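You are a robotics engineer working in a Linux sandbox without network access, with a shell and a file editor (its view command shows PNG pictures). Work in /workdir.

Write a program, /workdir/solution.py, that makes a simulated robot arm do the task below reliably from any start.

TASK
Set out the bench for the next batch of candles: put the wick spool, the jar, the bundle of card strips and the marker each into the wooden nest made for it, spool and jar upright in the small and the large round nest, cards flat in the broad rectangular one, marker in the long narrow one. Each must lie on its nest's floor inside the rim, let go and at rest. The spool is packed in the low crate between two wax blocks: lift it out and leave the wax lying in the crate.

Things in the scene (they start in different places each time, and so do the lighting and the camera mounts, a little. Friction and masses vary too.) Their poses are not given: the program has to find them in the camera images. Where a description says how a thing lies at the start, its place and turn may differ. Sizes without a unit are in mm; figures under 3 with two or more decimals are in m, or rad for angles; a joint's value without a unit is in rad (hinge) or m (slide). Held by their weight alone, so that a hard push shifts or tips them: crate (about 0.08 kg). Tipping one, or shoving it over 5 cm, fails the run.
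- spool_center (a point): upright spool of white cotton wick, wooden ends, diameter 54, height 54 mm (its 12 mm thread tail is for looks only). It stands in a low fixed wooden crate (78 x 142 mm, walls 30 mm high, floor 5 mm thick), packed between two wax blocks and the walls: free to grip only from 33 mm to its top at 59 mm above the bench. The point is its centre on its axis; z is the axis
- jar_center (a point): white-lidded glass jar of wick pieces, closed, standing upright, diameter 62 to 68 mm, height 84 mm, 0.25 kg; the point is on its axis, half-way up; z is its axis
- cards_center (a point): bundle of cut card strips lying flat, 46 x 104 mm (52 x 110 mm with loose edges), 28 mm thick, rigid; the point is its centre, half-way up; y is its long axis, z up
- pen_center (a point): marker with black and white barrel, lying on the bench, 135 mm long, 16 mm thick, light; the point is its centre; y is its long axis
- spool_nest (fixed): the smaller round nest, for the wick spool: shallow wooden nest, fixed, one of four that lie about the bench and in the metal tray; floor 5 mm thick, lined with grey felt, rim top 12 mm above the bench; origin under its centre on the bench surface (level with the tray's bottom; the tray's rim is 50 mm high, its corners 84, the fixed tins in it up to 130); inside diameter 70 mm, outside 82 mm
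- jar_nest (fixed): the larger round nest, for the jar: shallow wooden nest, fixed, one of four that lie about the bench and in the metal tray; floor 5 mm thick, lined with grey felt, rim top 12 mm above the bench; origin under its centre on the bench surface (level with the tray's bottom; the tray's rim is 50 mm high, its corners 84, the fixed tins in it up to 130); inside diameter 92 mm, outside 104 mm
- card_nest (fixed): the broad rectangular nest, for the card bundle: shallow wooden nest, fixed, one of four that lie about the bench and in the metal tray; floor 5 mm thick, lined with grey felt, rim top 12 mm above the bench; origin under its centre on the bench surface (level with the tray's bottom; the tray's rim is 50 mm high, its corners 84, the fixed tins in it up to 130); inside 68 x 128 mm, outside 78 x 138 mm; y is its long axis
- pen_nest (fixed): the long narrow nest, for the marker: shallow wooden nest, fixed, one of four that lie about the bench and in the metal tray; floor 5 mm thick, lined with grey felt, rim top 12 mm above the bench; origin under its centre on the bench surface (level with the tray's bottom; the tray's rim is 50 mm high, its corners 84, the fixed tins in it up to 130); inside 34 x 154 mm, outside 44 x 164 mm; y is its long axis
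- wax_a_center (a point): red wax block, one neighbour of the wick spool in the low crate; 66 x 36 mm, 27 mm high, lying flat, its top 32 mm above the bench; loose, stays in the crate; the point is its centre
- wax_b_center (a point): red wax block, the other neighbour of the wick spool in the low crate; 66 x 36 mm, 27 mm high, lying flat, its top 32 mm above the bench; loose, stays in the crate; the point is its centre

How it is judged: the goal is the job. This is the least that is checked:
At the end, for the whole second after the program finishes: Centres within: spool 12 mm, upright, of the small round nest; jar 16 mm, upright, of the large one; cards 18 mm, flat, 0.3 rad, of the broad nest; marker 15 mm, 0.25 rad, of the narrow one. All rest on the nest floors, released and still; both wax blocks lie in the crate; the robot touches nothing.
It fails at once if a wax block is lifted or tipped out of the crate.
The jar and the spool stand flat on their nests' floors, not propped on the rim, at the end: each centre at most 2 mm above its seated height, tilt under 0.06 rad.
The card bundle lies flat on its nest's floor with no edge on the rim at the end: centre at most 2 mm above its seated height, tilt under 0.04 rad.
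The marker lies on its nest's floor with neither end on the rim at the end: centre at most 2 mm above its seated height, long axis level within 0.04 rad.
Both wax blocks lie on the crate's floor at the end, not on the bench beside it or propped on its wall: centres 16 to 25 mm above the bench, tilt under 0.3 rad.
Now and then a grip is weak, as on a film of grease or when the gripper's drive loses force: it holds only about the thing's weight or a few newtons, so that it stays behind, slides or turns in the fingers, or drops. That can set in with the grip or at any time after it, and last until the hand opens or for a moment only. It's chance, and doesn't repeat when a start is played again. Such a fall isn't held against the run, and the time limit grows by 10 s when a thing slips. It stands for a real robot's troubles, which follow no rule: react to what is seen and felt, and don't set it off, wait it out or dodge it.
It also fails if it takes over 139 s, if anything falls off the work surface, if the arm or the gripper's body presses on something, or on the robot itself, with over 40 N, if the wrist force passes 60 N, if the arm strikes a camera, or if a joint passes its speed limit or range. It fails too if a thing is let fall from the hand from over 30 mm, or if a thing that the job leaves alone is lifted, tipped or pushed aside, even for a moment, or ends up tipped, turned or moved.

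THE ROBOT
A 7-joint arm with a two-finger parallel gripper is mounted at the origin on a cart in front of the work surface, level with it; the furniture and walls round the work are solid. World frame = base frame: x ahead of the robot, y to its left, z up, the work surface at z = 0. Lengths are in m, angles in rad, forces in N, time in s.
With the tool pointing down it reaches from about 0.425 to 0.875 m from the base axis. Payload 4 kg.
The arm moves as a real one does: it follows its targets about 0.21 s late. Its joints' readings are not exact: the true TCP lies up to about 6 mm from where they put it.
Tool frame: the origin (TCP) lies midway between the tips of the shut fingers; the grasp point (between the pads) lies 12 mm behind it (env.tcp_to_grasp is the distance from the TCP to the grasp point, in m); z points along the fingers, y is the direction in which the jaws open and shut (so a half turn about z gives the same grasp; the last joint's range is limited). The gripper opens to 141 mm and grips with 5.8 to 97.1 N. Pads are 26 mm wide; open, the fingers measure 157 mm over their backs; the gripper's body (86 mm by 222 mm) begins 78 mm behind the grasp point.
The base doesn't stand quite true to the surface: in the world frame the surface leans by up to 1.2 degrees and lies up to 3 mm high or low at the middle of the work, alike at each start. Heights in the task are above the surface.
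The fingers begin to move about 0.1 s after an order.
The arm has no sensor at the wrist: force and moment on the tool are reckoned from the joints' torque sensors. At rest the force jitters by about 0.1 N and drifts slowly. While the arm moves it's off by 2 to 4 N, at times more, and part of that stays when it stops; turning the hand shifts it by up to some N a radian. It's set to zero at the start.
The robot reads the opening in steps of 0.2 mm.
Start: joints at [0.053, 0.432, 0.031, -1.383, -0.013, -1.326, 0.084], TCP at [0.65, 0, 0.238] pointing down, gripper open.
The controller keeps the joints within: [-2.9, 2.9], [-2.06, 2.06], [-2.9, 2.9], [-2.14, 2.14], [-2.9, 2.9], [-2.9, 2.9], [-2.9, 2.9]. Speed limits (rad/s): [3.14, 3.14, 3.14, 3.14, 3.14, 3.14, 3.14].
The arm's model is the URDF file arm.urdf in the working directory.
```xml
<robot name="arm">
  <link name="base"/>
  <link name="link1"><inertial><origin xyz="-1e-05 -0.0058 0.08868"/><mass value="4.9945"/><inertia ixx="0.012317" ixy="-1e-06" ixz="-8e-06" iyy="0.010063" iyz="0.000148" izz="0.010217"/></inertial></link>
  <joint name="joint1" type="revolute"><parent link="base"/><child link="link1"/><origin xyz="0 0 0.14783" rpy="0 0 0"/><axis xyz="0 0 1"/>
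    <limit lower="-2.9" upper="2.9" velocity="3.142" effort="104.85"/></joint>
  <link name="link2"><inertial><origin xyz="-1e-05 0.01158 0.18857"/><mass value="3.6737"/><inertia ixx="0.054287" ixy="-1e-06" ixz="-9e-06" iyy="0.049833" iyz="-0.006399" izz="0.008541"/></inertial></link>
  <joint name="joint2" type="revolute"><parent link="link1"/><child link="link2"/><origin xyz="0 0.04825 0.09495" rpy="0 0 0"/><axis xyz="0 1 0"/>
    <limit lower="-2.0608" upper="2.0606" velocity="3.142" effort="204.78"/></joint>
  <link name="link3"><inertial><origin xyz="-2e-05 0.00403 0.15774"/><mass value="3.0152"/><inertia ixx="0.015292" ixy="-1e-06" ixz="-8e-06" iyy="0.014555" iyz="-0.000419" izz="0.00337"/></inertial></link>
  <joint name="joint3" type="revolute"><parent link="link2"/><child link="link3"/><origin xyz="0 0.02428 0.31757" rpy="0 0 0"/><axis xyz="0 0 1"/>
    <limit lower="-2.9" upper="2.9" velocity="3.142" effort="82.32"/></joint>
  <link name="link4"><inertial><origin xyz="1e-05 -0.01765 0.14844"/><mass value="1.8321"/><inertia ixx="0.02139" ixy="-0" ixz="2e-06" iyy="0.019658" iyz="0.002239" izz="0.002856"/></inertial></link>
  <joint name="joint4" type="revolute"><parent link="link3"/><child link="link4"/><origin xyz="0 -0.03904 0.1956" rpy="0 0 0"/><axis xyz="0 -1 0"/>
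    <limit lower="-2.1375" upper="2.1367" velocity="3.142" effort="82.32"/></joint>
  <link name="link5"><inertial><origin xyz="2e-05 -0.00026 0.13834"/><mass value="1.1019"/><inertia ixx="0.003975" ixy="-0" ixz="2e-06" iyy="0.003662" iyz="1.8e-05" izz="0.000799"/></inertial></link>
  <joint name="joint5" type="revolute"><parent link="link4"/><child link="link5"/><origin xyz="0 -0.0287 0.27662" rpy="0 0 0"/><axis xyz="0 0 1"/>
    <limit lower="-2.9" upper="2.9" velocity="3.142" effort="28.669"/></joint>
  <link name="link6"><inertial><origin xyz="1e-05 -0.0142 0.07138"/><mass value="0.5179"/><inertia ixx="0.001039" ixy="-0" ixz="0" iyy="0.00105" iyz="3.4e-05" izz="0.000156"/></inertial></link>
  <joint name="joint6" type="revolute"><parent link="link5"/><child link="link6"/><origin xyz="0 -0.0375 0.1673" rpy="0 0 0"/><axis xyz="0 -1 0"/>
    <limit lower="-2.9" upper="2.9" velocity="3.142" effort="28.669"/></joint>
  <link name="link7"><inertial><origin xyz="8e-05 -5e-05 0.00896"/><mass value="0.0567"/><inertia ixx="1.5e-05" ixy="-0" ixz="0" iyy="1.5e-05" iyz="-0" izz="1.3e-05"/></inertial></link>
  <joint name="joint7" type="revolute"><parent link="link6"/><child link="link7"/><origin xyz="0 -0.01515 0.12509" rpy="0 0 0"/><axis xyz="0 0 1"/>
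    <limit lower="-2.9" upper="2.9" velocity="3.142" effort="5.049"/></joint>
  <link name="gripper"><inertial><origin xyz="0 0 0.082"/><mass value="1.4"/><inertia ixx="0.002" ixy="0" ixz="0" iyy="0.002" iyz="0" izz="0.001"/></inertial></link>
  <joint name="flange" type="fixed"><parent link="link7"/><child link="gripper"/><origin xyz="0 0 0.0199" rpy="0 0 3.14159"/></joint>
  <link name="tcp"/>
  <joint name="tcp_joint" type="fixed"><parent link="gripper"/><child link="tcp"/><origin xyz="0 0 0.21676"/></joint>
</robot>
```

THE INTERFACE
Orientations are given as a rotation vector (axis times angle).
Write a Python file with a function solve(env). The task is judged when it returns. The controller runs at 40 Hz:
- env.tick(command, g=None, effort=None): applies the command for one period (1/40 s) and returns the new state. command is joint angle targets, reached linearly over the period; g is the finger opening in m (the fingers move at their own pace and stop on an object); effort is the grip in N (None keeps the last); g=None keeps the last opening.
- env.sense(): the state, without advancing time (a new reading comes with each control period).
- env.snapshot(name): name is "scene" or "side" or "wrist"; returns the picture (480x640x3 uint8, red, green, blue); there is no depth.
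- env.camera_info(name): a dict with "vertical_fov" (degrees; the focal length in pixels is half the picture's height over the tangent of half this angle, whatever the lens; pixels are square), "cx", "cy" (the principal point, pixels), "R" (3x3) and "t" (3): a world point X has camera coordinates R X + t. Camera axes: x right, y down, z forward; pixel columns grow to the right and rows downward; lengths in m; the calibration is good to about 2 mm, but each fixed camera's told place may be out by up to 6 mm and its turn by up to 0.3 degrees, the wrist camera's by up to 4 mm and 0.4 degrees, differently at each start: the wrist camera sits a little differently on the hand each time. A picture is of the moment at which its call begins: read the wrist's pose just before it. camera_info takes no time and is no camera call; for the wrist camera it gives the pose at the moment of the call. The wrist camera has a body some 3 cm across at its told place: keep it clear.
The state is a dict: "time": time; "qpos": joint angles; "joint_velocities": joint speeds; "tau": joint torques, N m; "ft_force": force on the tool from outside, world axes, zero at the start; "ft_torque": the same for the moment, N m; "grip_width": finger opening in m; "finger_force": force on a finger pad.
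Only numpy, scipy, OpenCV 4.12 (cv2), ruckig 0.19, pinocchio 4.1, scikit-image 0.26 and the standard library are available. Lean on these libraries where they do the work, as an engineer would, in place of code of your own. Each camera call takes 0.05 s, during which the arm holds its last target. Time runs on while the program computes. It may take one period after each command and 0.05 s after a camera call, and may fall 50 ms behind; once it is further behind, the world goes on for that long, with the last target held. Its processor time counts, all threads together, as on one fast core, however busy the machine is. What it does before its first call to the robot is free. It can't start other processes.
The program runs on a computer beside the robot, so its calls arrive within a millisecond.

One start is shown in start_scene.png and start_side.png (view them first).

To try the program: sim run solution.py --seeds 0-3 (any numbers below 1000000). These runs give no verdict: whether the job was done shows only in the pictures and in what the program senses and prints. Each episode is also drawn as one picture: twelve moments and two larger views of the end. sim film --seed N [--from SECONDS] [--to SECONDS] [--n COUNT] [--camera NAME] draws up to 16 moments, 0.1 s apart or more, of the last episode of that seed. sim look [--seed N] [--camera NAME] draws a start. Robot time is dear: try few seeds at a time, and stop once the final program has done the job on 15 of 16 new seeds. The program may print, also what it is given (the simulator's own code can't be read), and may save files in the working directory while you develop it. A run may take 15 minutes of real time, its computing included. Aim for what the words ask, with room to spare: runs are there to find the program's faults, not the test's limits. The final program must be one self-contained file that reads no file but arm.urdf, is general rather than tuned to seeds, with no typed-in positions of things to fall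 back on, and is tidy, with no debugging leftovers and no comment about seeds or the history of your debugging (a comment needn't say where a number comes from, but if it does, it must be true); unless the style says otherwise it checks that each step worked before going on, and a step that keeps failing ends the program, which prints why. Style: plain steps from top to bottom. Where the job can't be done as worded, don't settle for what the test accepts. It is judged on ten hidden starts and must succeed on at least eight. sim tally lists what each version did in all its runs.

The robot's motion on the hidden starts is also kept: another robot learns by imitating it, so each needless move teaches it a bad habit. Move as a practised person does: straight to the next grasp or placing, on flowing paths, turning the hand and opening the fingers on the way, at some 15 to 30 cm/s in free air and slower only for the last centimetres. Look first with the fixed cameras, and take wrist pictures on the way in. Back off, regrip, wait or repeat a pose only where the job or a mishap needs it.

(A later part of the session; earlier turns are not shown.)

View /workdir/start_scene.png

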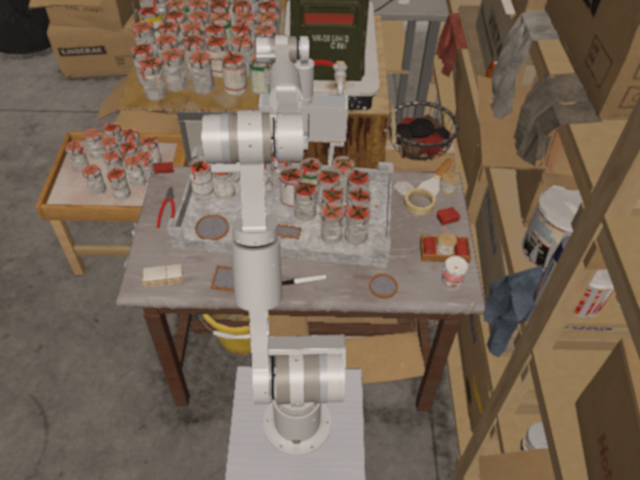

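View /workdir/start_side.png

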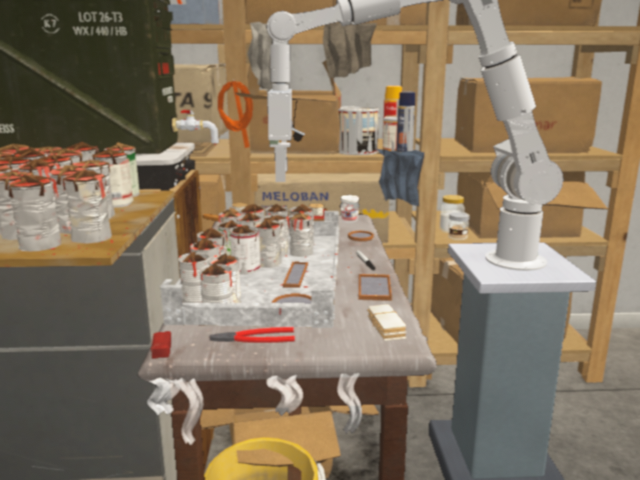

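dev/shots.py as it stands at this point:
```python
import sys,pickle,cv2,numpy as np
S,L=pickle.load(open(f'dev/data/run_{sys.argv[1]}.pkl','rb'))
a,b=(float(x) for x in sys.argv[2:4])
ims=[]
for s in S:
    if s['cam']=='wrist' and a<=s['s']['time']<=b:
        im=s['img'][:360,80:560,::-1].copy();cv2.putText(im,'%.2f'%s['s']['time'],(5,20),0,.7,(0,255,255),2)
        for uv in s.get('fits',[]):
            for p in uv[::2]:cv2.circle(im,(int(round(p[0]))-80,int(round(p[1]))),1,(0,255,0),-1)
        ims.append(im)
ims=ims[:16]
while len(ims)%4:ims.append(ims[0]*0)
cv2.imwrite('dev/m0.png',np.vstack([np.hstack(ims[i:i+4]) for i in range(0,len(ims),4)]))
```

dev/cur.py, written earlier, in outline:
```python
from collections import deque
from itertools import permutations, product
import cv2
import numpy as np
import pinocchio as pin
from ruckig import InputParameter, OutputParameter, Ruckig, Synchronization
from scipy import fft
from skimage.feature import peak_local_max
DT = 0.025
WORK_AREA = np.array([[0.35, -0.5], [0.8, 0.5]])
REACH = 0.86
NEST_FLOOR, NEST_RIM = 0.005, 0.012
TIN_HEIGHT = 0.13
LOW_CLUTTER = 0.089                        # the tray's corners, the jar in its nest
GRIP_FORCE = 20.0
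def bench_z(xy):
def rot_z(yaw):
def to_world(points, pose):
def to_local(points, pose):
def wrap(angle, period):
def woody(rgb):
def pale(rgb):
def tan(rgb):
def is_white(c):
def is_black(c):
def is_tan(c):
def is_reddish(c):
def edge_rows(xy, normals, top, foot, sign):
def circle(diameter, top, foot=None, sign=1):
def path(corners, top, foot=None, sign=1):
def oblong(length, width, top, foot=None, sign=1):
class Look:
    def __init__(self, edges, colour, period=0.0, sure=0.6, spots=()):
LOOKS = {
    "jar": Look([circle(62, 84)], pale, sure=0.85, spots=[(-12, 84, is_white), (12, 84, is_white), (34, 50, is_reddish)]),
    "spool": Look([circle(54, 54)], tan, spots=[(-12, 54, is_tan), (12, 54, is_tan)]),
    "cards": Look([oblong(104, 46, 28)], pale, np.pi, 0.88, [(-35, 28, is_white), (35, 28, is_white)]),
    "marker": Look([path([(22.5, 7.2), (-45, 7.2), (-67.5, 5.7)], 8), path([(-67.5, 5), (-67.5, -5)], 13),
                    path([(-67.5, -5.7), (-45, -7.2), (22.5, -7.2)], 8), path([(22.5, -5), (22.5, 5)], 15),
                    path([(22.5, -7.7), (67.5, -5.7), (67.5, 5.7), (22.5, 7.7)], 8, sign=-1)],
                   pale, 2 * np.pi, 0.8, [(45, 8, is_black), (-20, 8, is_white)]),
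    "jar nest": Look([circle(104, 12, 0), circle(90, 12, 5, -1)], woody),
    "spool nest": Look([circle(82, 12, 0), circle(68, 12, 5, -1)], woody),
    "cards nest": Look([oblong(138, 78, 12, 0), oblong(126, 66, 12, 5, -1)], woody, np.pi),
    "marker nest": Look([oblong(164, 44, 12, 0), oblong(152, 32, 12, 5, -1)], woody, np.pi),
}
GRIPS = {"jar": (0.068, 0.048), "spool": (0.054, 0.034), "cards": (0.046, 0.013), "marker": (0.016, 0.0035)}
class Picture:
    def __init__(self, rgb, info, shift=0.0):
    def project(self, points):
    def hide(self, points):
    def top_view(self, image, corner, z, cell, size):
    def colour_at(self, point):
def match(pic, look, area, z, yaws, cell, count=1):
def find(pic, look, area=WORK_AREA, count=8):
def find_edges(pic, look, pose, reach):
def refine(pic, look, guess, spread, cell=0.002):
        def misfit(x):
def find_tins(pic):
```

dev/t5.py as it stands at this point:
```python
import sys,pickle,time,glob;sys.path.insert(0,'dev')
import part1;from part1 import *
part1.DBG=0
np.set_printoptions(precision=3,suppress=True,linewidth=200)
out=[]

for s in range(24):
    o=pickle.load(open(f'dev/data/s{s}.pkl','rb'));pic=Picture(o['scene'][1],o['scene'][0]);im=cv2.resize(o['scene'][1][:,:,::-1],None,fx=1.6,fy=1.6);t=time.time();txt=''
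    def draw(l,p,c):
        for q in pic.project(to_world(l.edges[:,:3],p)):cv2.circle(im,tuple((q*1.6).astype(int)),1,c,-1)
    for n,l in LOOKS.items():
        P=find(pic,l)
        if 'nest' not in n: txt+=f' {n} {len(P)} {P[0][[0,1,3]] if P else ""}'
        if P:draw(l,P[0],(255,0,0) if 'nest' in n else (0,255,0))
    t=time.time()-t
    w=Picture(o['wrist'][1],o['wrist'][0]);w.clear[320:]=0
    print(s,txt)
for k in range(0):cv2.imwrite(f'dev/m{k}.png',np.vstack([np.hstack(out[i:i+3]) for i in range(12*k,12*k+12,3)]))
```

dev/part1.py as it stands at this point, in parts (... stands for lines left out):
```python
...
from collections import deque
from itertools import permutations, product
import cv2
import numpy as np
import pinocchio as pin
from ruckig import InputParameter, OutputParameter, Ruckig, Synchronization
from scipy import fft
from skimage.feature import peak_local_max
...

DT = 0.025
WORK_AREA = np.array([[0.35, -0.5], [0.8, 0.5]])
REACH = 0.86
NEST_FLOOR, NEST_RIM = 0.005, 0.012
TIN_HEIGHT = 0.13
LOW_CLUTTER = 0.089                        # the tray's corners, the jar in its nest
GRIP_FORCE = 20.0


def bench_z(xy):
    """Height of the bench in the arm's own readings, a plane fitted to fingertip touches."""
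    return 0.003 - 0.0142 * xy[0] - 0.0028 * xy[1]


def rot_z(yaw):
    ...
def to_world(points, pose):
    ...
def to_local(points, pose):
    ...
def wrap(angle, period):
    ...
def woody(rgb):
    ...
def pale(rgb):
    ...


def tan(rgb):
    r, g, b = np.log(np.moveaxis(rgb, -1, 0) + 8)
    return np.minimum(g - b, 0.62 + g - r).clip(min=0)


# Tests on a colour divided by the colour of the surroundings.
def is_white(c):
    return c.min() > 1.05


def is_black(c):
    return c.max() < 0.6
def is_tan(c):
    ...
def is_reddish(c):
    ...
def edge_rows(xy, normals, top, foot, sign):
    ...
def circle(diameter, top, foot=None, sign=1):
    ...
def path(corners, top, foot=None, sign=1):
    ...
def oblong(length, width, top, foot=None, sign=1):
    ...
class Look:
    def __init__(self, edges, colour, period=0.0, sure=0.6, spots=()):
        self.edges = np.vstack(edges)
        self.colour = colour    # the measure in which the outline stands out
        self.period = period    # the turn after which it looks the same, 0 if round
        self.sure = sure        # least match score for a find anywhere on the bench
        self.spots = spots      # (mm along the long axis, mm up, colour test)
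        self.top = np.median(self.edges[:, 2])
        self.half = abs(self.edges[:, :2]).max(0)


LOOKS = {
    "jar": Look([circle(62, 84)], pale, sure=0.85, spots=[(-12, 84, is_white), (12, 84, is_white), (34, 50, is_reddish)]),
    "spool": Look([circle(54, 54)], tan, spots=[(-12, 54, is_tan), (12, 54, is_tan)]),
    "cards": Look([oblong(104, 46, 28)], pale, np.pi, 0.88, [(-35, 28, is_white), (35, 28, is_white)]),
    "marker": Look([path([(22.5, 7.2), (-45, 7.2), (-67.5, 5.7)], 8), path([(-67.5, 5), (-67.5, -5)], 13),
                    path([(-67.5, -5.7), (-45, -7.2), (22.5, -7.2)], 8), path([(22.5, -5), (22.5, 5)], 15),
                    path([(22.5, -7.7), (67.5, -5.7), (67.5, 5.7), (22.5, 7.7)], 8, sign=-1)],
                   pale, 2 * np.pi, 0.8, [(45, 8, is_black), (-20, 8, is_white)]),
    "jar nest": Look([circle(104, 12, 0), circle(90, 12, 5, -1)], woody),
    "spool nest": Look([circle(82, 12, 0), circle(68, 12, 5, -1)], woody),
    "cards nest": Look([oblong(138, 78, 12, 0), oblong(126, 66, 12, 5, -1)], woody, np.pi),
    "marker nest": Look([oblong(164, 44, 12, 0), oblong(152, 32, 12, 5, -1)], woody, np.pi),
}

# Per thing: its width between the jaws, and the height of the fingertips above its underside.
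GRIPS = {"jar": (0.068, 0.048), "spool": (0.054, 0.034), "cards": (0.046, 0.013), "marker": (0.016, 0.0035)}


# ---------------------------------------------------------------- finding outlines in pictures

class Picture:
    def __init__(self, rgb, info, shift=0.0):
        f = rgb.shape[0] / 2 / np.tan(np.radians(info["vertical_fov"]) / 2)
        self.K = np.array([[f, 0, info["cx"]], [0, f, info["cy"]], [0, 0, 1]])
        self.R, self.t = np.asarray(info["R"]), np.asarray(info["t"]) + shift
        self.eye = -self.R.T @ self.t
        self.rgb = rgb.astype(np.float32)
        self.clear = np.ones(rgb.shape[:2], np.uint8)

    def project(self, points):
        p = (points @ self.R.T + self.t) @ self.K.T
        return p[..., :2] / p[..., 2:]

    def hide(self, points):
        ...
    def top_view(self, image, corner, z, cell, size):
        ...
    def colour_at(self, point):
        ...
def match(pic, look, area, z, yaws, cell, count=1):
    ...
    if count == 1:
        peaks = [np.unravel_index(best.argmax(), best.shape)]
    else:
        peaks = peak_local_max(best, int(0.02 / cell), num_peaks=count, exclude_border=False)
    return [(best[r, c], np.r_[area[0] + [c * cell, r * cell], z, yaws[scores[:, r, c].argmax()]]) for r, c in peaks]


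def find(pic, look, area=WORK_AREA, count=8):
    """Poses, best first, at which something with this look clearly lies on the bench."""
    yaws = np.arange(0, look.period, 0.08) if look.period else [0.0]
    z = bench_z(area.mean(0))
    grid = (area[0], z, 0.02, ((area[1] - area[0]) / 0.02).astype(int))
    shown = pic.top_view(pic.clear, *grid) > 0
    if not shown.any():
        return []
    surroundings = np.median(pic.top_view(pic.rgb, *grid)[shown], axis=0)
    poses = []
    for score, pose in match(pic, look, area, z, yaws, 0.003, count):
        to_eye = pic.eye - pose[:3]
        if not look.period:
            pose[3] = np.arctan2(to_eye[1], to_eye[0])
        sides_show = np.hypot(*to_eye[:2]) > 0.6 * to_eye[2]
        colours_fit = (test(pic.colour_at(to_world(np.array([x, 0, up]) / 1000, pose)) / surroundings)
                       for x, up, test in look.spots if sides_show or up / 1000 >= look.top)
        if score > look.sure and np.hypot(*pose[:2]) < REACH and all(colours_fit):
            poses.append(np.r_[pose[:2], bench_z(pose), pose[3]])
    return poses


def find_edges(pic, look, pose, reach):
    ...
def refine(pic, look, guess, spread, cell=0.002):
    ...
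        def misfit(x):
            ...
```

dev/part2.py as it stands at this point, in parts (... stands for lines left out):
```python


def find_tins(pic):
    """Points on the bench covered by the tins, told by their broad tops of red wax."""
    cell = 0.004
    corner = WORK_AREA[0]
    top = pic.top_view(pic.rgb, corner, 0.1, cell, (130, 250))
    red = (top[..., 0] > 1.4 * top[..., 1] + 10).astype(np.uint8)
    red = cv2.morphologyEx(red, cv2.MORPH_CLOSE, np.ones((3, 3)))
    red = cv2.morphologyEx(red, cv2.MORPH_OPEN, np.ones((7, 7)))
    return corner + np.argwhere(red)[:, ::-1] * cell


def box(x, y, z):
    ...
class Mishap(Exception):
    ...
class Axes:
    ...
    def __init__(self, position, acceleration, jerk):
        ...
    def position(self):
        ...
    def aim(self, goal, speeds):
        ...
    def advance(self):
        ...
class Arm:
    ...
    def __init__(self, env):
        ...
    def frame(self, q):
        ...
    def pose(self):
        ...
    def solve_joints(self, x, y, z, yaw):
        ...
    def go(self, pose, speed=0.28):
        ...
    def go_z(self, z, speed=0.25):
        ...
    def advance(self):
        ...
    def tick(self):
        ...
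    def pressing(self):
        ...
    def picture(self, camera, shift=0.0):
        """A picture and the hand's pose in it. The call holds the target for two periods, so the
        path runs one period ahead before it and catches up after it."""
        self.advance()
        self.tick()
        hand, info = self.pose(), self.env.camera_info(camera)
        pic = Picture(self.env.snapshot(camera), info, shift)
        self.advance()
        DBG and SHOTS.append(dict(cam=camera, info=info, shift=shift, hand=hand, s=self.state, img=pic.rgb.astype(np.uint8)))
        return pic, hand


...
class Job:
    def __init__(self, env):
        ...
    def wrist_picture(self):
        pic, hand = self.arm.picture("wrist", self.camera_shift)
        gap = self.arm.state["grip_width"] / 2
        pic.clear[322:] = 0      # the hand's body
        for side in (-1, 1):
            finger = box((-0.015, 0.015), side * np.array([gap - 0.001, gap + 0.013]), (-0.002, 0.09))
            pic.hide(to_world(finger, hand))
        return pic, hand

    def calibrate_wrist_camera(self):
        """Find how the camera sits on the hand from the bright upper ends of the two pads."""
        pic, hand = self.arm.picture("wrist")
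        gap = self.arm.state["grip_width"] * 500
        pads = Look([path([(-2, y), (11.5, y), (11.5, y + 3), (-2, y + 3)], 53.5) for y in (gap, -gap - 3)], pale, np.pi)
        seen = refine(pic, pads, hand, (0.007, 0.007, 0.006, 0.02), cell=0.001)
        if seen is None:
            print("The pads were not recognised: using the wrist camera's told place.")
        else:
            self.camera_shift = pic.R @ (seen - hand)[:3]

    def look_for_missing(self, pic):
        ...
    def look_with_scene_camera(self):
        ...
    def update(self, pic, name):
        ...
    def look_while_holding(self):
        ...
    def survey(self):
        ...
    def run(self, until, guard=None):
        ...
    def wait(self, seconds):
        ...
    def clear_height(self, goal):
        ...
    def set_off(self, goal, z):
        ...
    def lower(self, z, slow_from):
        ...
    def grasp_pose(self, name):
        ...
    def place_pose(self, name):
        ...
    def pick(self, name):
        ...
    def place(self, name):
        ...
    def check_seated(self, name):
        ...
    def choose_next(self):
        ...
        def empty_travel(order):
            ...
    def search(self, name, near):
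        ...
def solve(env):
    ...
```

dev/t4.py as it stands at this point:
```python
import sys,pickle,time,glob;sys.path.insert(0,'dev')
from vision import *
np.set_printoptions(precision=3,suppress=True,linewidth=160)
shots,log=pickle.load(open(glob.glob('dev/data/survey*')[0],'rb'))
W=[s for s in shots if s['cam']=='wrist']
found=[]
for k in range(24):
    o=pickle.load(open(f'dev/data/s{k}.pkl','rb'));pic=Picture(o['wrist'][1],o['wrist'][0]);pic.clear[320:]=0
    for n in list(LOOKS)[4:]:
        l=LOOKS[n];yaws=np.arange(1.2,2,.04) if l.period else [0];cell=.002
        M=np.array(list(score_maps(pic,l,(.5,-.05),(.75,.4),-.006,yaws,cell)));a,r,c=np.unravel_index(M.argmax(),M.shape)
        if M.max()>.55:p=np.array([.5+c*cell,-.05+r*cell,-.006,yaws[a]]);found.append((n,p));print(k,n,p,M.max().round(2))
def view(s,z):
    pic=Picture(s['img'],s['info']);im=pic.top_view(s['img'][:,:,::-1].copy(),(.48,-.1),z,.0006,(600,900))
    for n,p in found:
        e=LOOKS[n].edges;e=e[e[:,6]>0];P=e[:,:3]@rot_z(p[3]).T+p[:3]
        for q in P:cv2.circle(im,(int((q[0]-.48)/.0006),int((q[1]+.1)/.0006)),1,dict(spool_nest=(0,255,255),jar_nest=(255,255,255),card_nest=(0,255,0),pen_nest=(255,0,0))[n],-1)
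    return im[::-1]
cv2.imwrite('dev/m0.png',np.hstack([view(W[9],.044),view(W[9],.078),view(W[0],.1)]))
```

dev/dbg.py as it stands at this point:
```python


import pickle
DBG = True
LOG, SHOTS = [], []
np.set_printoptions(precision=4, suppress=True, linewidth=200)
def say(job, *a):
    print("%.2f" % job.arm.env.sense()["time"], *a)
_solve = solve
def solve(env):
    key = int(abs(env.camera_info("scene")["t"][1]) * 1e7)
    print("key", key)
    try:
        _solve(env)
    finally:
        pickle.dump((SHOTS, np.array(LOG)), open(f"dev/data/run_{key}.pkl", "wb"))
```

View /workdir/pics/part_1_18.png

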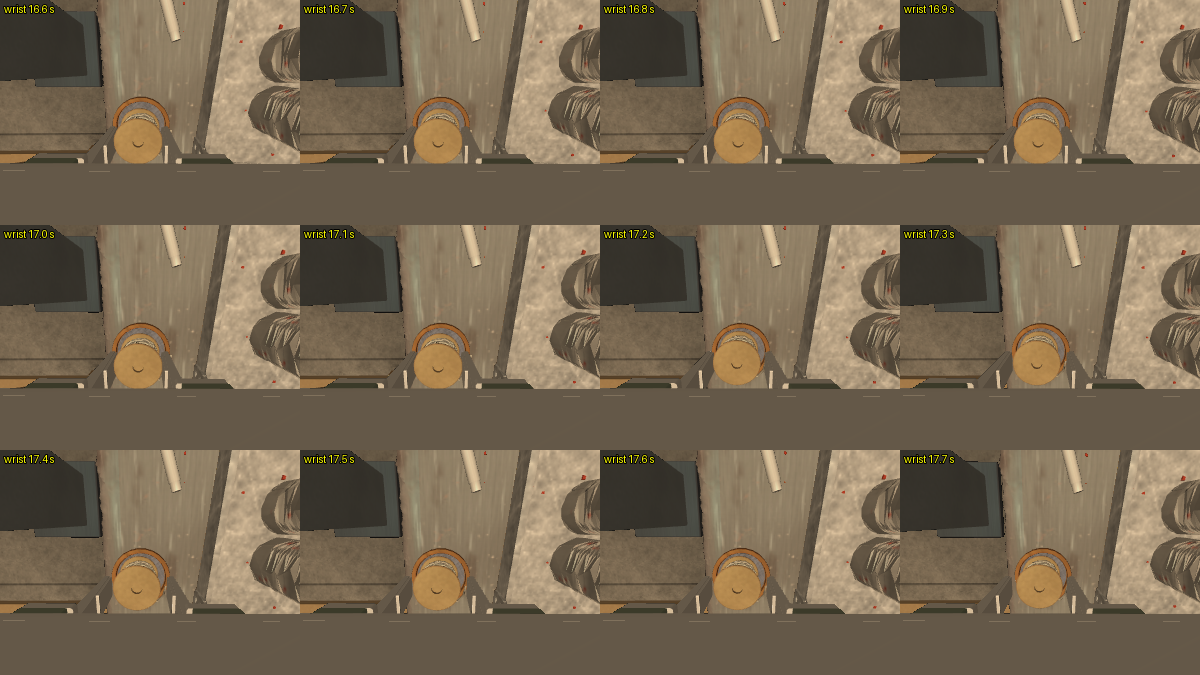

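```bash
cd /workdir; cat > dev/forces.py <<'E'
import sys,pickle,numpy as np
from scipy.ndimage import median_filter
np.set_printoptions(precision=4,suppress=True,linewidth=200)
S,L=pickle.load(open(f'dev/data/run_{sys.argv[1]}.pkl','rb'))
if len(sys.argv)>2: print(L[(L[:,0]>float(sys.argv[2]))&(L[:,0]<float(sys.argv[3]))][::int(sys.argv[4]) if len(sys.argv)>4 else 1][:,[0,1,2,3,5,6,7,8,9,10,11,12,13]])
else:
    d=np.linalg.norm(L[:,9:12]-median_filter(L[:,9:12],(41,1)),axis=1)
    for i in np.where(d>4)[0][::2]:print(L[i,[0,5,6,7,9,10,11,12,13]],d[i].round(1))
E
python dev/forces.py 4299336 | head -40; python dev/shots.py 4299336 22 32
```

View /workdir/dev/m0.png

```text
[ 12.4833   0.5523  -0.2546   0.1062  -8.113  -16.3093   0.3778   0.0151  20.25  ] 14.5
[ 12.5333   0.5501  -0.2494   0.1076  -8.8226 -16.847    3.17     0.0151  20.1629] 15.1
[ 12.5833   0.5464  -0.2405   0.1075 -16.6918 -19.1412   3.4995   0.0155  20.92  ] 20.9
[ 12.6333   0.5459  -0.2249   0.1064 -15.1674  -7.9727   0.8705   0.0158  21.1237] 12.8
[12.7333  0.5598 -0.1868  0.1079 -3.3372 -5.0184 12.5283  0.0149 20.0209] 7.7
[12.7833  0.5646 -0.1707  0.1098 -2.8064 -2.2071 17.8726  0.0149 20.008 ] 12.8
[12.8333  0.5684 -0.1568  0.1114 -3.273  -4.0762 20.9042  0.0149 20.0225] 15.8
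[12.8833  0.5705 -0.1443  0.1122 -1.4959 -4.3426 18.7384  0.0149 19.9261] 13.9
[12.9333  0.5705 -0.1337  0.1122 -3.1265 -3.1305 15.6373  0.0147 19.9962] 10.5
[12.9833  0.5691 -0.1237  0.1117 -4.7054 -8.0243 11.8598  0.0147 20.0175] 8.4
[13.1583  0.5724 -0.0655  0.1084 -3.5704  2.3466  5.9263  0.0147 20.0039] 4.6
```

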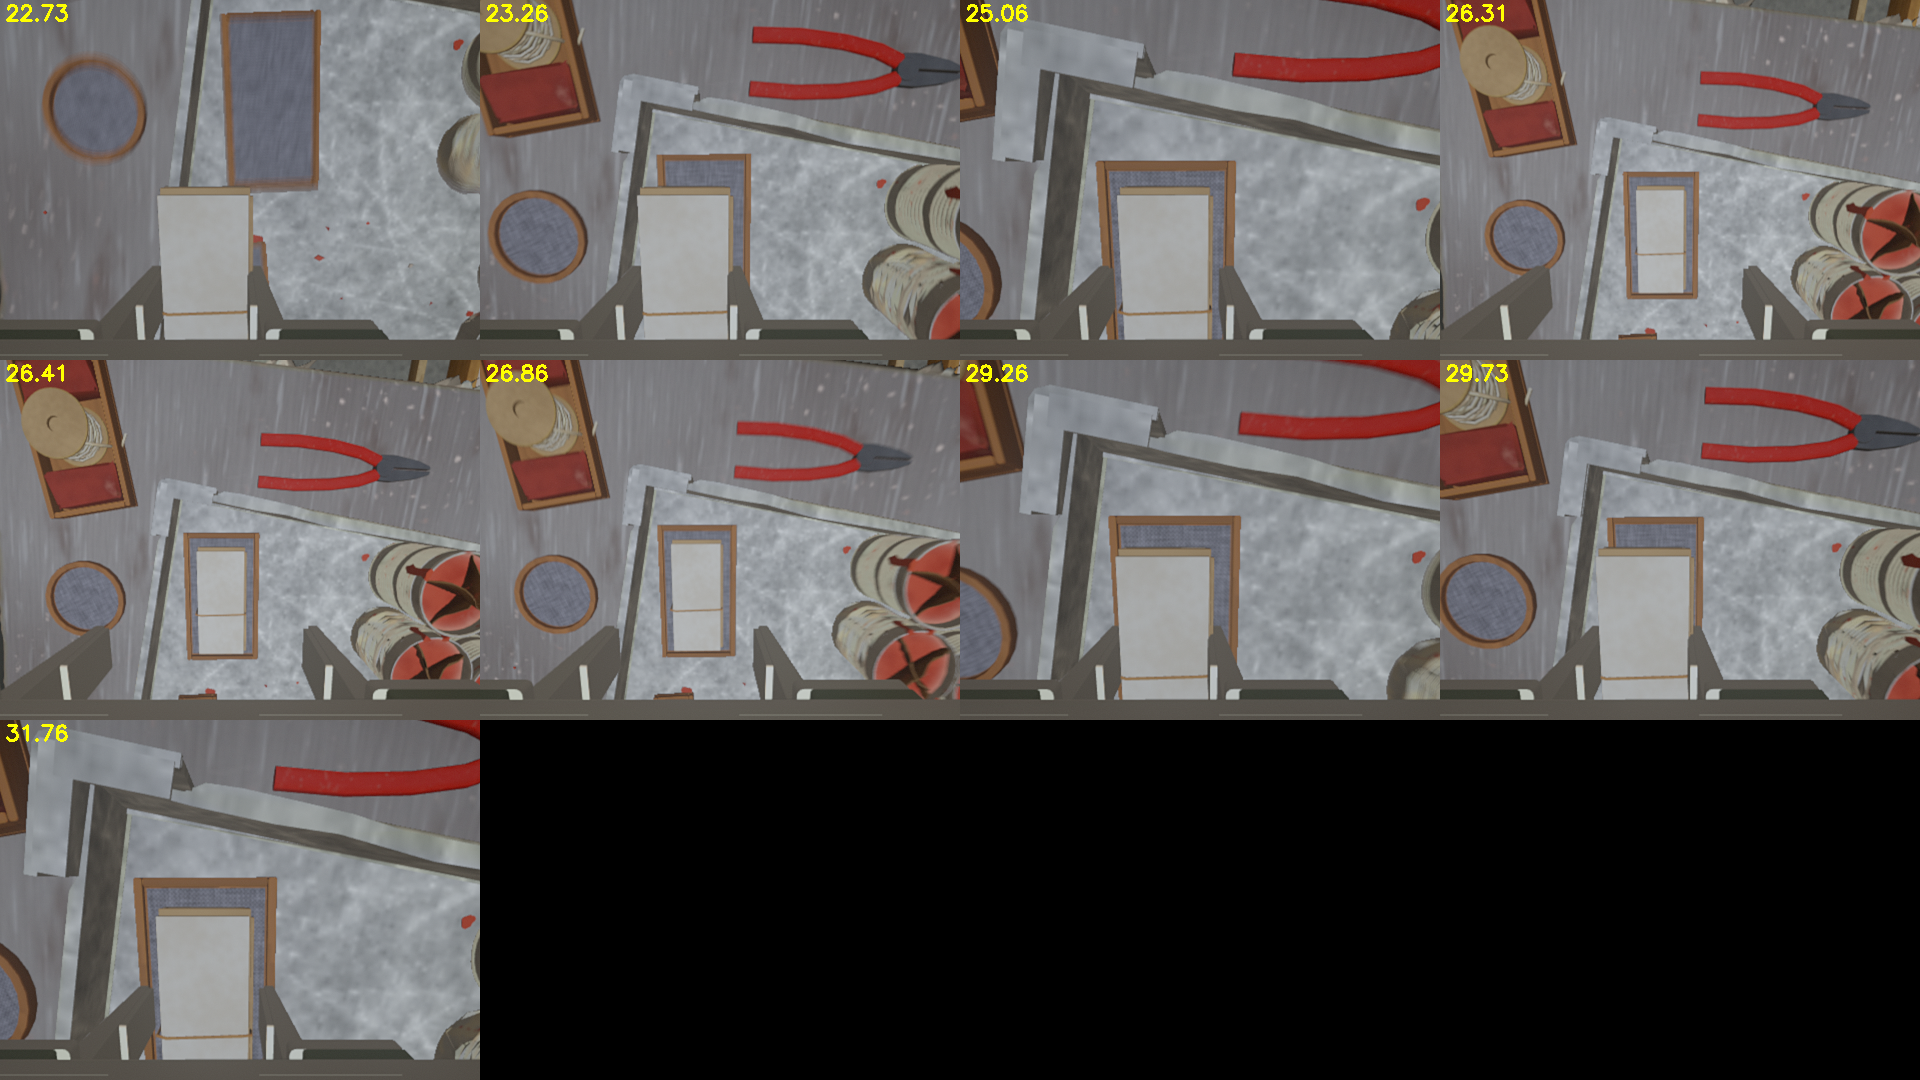

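```bash
cd /workdir; python - <<'E'
s=open('dev/part1.py').read()
s=s.replace("0.62 + g - r","0.45 + g - r")
s=s.replace('''        self.clear = np.ones(rgb.shape[:2], np.uint8)
''','''        self.clear = np.ones(rgb.shape[:2], np.uint8)
        self.clear[last_row:] = 0
        grid = (WORK_AREA[0], 0.0, 0.01, (45, 100))
        bench = self.top_view(self.rgb, *grid)[self.top_view(self.clear, *grid) > 0]
        self.rgb *= GREY / np.median(bench, axis=0)
''').replace("def __init__(self, rgb, info, shift=0.0):","def __init__(self, rgb, info, shift=0.0, last_row=480):")
s=s.replace("class Picture:\n",'class Picture:\n    """A calibrated picture, its colours balanced to make the bench a standard grey."""\n\n')
s=s.replace("GRIP_FORCE = 20.0\n","GRIP_FORCE = 20.0\nGREY = 130.0\n")
a=s.index("    grid = (area[0], z, 0.02");b=s.index("    poses = []")
s=s[:a]+s[b:]
s=s.replace("/ surroundings)","/ GREY)").replace("the colour of the surroundings","the bench's grey")
s=s.replace("def find(pic, look, area=WORK_AREA, count=8):","def find(pic, look, area=WORK_AREA, strictness=1.0):").replace("0.003, count)","0.003, 8)").replace("score > look.sure","score > strictness * look.sure")
s=s.replace("(-20, 8, is_white)","(-52, 8, is_white)")
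open('dev/part1.py','w').write(s)
s=open('dev/part2.py').read()
s=s.replace('''info, shift)
        self.advance()''','''info, shift, HAND_ROW if camera == "wrist" else 480)
        self.advance()''').replace('''        pic.clear[322:] = 0      # the hand's body\n''','').replace("pic = Picture(self.env.snapshot(camera), info,","raw = self.env.snapshot(camera)\n        pic = Picture(raw, info,").replace("img=pic.rgb.astype(np.uint8)","img=raw")
s=s.replace("def find_tins","HAND_ROW = 322\n\ndef find_tins").replace("top[..., 0] > 1.4 * top[..., 1] + 10","top[..., 0] > 1.25 * top[..., 1]").replace('''        pic, hand = self.arm.picture("wrist")\n''','''        pic, hand = self.arm.picture("wrist")\n        pic.clear[:] = 1\n''')
open('dev/part2.py','w').write(s)
E
cat dev/part1.py dev/part2.py dev/dbg.py > dev/cur.py
cat > dev/t9.py <<'E'
import sys,pickle;sys.path.insert(0,'dev')
import cur;from cur import *
ims=[]
for k in range(24):
    o=pickle.load(open(f'dev/data/s{k}.pkl','rb'));pic=Picture(o['wrist'][1],o['wrist'][0],0,322)
    im=pic.top_view(pic.rgb,(.5,-.3),.1,.002,(200,300)).clip(0,255).astype('u1')[:,:,::-1].copy()
    for p in find_tins(pic):cv2.circle(im,(int((p[0]-.5)/.002),int((p[1]+.3)/.002)),0,(0,255,0),-1)
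    ims.append(im)
cv2.imwrite('dev/m0.png',np.vstack([np.hstack(ims[i:i+8]) for i in range(0,24,8)]))
for key,ts,g in (('4574788',(28.77,29.07,29.52,30.77),[.43,.437,-.0045,0]),('4469516',(10.11,10.66),[.53,-.38,-.0036,0])):
  S,L=pickle.load(open(f'dev/data/run_{key}.pkl','rb'))
  for t in ts:
    s=min(S,key=lambda s:abs(s['s']['time']-t));pic=Picture(s['img'],s['info'],s['shift'],322)
    print(refine(pic,LOOKS['spool'],np.array(g),(.03,.03,1e-5,.1)),find(pic,LOOKS['spool']))
E
python dev/t9.py; python dev/t5.py | awk '{print $1,$2,$3}' >/dev/null;python dev/t5.py | sed 's/\[[^]]*\]//g'
```

View /workdir/dev/m0.png

```text
   refine view 1.00 agreed 0.96 moved [-6.6 -6.2  0.   0. ]
[ 0.4234  0.4308 -0.0045  0.    ] [array([ 0.425 ,  0.43  , -0.0042, -0.9007])]
   refine view 1.00 agreed 0.31 moved [ 4.9  0.3 -0.   0. ]
None []
   refine view 1.00 agreed 0.85 moved [-6.2 -7.9  0.   0. ]
[ 0.4238  0.4291 -0.0045  0.    ] []
   refine view 1.00 agreed 0.89 moved [-6.  -7.8  0.   0. ]
[ 0.424   0.4292 -0.0045  0.    ] []
   refine view 0.76 agreed 0.69 moved [-2.6 -6.4  0.   0. ]
[ 0.5274 -0.3864 -0.0036  0.    ] [array([ 0.527 , -0.386 , -0.0034,  1.3222])]
   refine view 1.00 agreed 0.91 moved [-2.8 -6.3  0.   0. ]
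[ 0.5272 -0.3863 -0.0036  0.    ] [array([ 0.527 , -0.389 , -0.0034,  1.3032])]
0  jar 1  spool 1  cards 1  marker 1 
1  jar 1  spool 1  cards 1  marker 1 
2  jar 1  spool 1  cards 1  marker 1 
3  jar 1  spool 1  cards 1  marker 1 
4  jar 1  spool 1  cards 1  marker 1 
5  jar 1  spool 1  cards 0  marker 1 
6  jar 1  spool 1  cards 1  marker 1 
7  jar 1  spool 1  cards 1  marker 0 
8  jar 1  spool 1  cards 1  marker 1 
9  jar 1  spool 1  cards 1  marker 1 
10  jar 1  spool 1  cards 1  marker 1 
11  jar 1  spool 1  cards 1  marker 1 
12  jar 1  spool 0  cards 1  marker 1 
13  jar 1  spool 1  cards 1  marker 0 
14  jar 1  spool 1  cards 1  marker 1 
15  jar 1  spool 1  cards 1  marker 1 
16  jar 1  spool 1  cards 1  marker 1 
17  jar 1  spool 1  cards 1  marker 1 
18  jar 1  spool 1  cards 1  marker 1 
19  jar 1  spool 1  cards 1  marker 1 
20  jar 1  spool 1  cards 1  marker 1 
21  jar 1  spool 1  cards 1  marker 1 
22  jar 1  spool 1  cards 1  marker 1 
23  jar 1  spool 1  cards 1  marker 1
```

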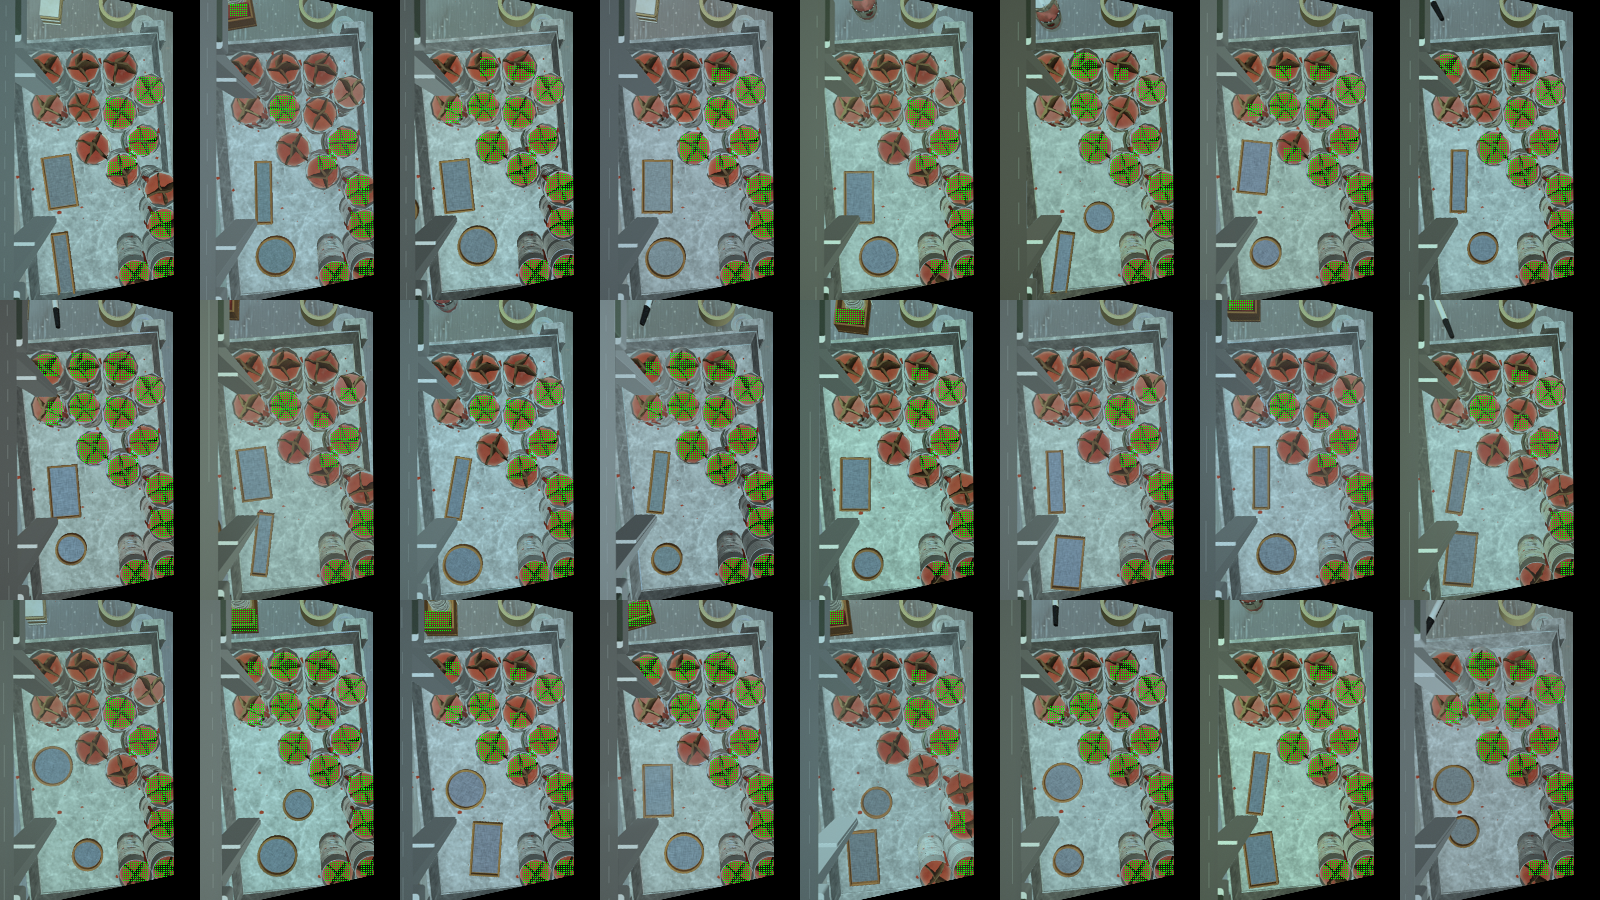

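```bash
cd /workdir; python - <<'E'
s=open('dev/part1.py').read()
s=s.replace('''        self.rgb *= GREY / np.median(bench, axis=0)
''','''        tint = np.median(bench / (bench[:, 1:2] + 1), axis=0)
        self.rgb *= GREY / (tint * np.median(bench[:, 1]))
''')
open('dev/part1.py','w').write(s)
s=open('dev/part2.py').read()
a=s.index("    red = (top[");b=s.index("    return corner +")
s=s[:a]+'''    red = cv2.blur((top[..., 0] > 1.3 * top[..., 1]).astype(np.float32), (9, 9)) > 0.4
'''+s[b:]
open('dev/part2.py','w').write(s)
E
cat dev/part1.py dev/part2.py dev/dbg.py > dev/cur.py; python dev/t9.py; cp dev/m0.png dev/m1.png
cat > dev/t10.py <<'E'
import sys,pickle;sys.path.insert(0,'dev')
import cur;from cur import *
P=[]
for k,g in ((12,(.587,-.374)),(4,(.413,.358)),(5,(.446,-.41)),(21,(.434,-.359)),(15,(.443,.427)),(10,(.437,.013))):
    o=pickle.load(open(f'dev/data/s{k}.pkl','rb'));P.append((Picture(o['scene'][1],o['scene'][0]),g))
for key,ts,g in (('4574788',(28.77,29.07,29.52),[.424,.43]),('4469516',(10.66,),[.53,-.386]),('4493882',(12.,),[.543,-.363]),('4299336',(26.86,),[.44,.42])):
  S,L=pickle.load(open(f'dev/data/run_{key}.pkl','rb'))
  for t in ts:
    s=min([s for s in S if s['cam']=='wrist'],key=lambda s:abs(s['s']['time']-t));P.append((Picture(s['img'],s['info'],s['shift'],322),g))
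def f2(rgb):
    r,g,b=np.log(np.moveaxis(rgb,-1,0)+8)
    return np.minimum(g-b,.45+g-r).clip(min=-.1)+.6*np.minimum(g-np.log(138),0).clip(min=-.4)
cols=[]
for pic,g in P:
    v=pic.top_view(pic.rgb,np.array(g)-.06,.055,.00075,(160,160));print(v[60:70,75:85].mean((0,1)).round())
    G=lambda x:cv2.cvtColor((x*500+60).clip(0,255).astype('u1'),cv2.COLOR_GRAY2BGR)
    r,gg,b=np.log(np.moveaxis(v,-1,0)+8)
    cols.append(np.vstack([v.clip(0,255).astype('u1')[:,:,::-1],G(tan(v)),G(gg-b),G(.45+gg-r),G(gg-np.log(138)+.1),G(f2(v))]))
cv2.imwrite('dev/m0.png',np.hstack(cols))
E
python dev/t10.py
```

View /workdir/dev/m0.png

View /workdir/dev/m1.png

```text
   refine view 1.00 agreed 0.96 moved [-6.6 -6.2  0.   0. ]
[ 0.4234  0.4308 -0.0045  0.    ] [array([ 0.425 ,  0.43  , -0.0042, -0.9007])]
   refine view 1.00 agreed 0.93 moved [-6.1 -7.2  0.   0. ]
[ 0.4239  0.4298 -0.0045  0.    ] [array([ 0.425 ,  0.433 , -0.0042,  1.1897])]
   refine view 1.00 agreed 0.96 moved [-5.8 -7.8  0.   0. ]
[ 0.4242  0.4292 -0.0045  0.    ] [array([ 0.425 ,  0.43  , -0.0042,  1.3123])]
   refine view 1.00 agreed 0.93 moved [-5.8 -7.8  0.   0. ]
[ 0.4242  0.4292 -0.0045  0.    ] [array([ 0.425 ,  0.427 , -0.0042,  1.325 ])]
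   refine view 0.76 agreed 0.74 moved [-2.7 -6.4  0.   0. ]
[ 0.5273 -0.3864 -0.0036  0.    ] [array([ 0.527 , -0.386 , -0.0034,  1.3222])]
   refine view 1.00 agreed 0.93 moved [-2.8 -6.2  0.   0. ]
[ 0.5272 -0.3862 -0.0036  0.    ] [array([ 0.527 , -0.389 , -0.0034,  1.3032])]
[155. 140. 114.]
[153. 137. 111.]
[155. 139. 114.]
[156. 140. 111.]
[155. 138. 107.]
[153. 138. 106.]
[155. 137. 105.]
[159. 142. 110.]
[161. 144. 112.]
[164. 149. 112.]
[165. 148. 110.]
[154. 135. 102.]
```

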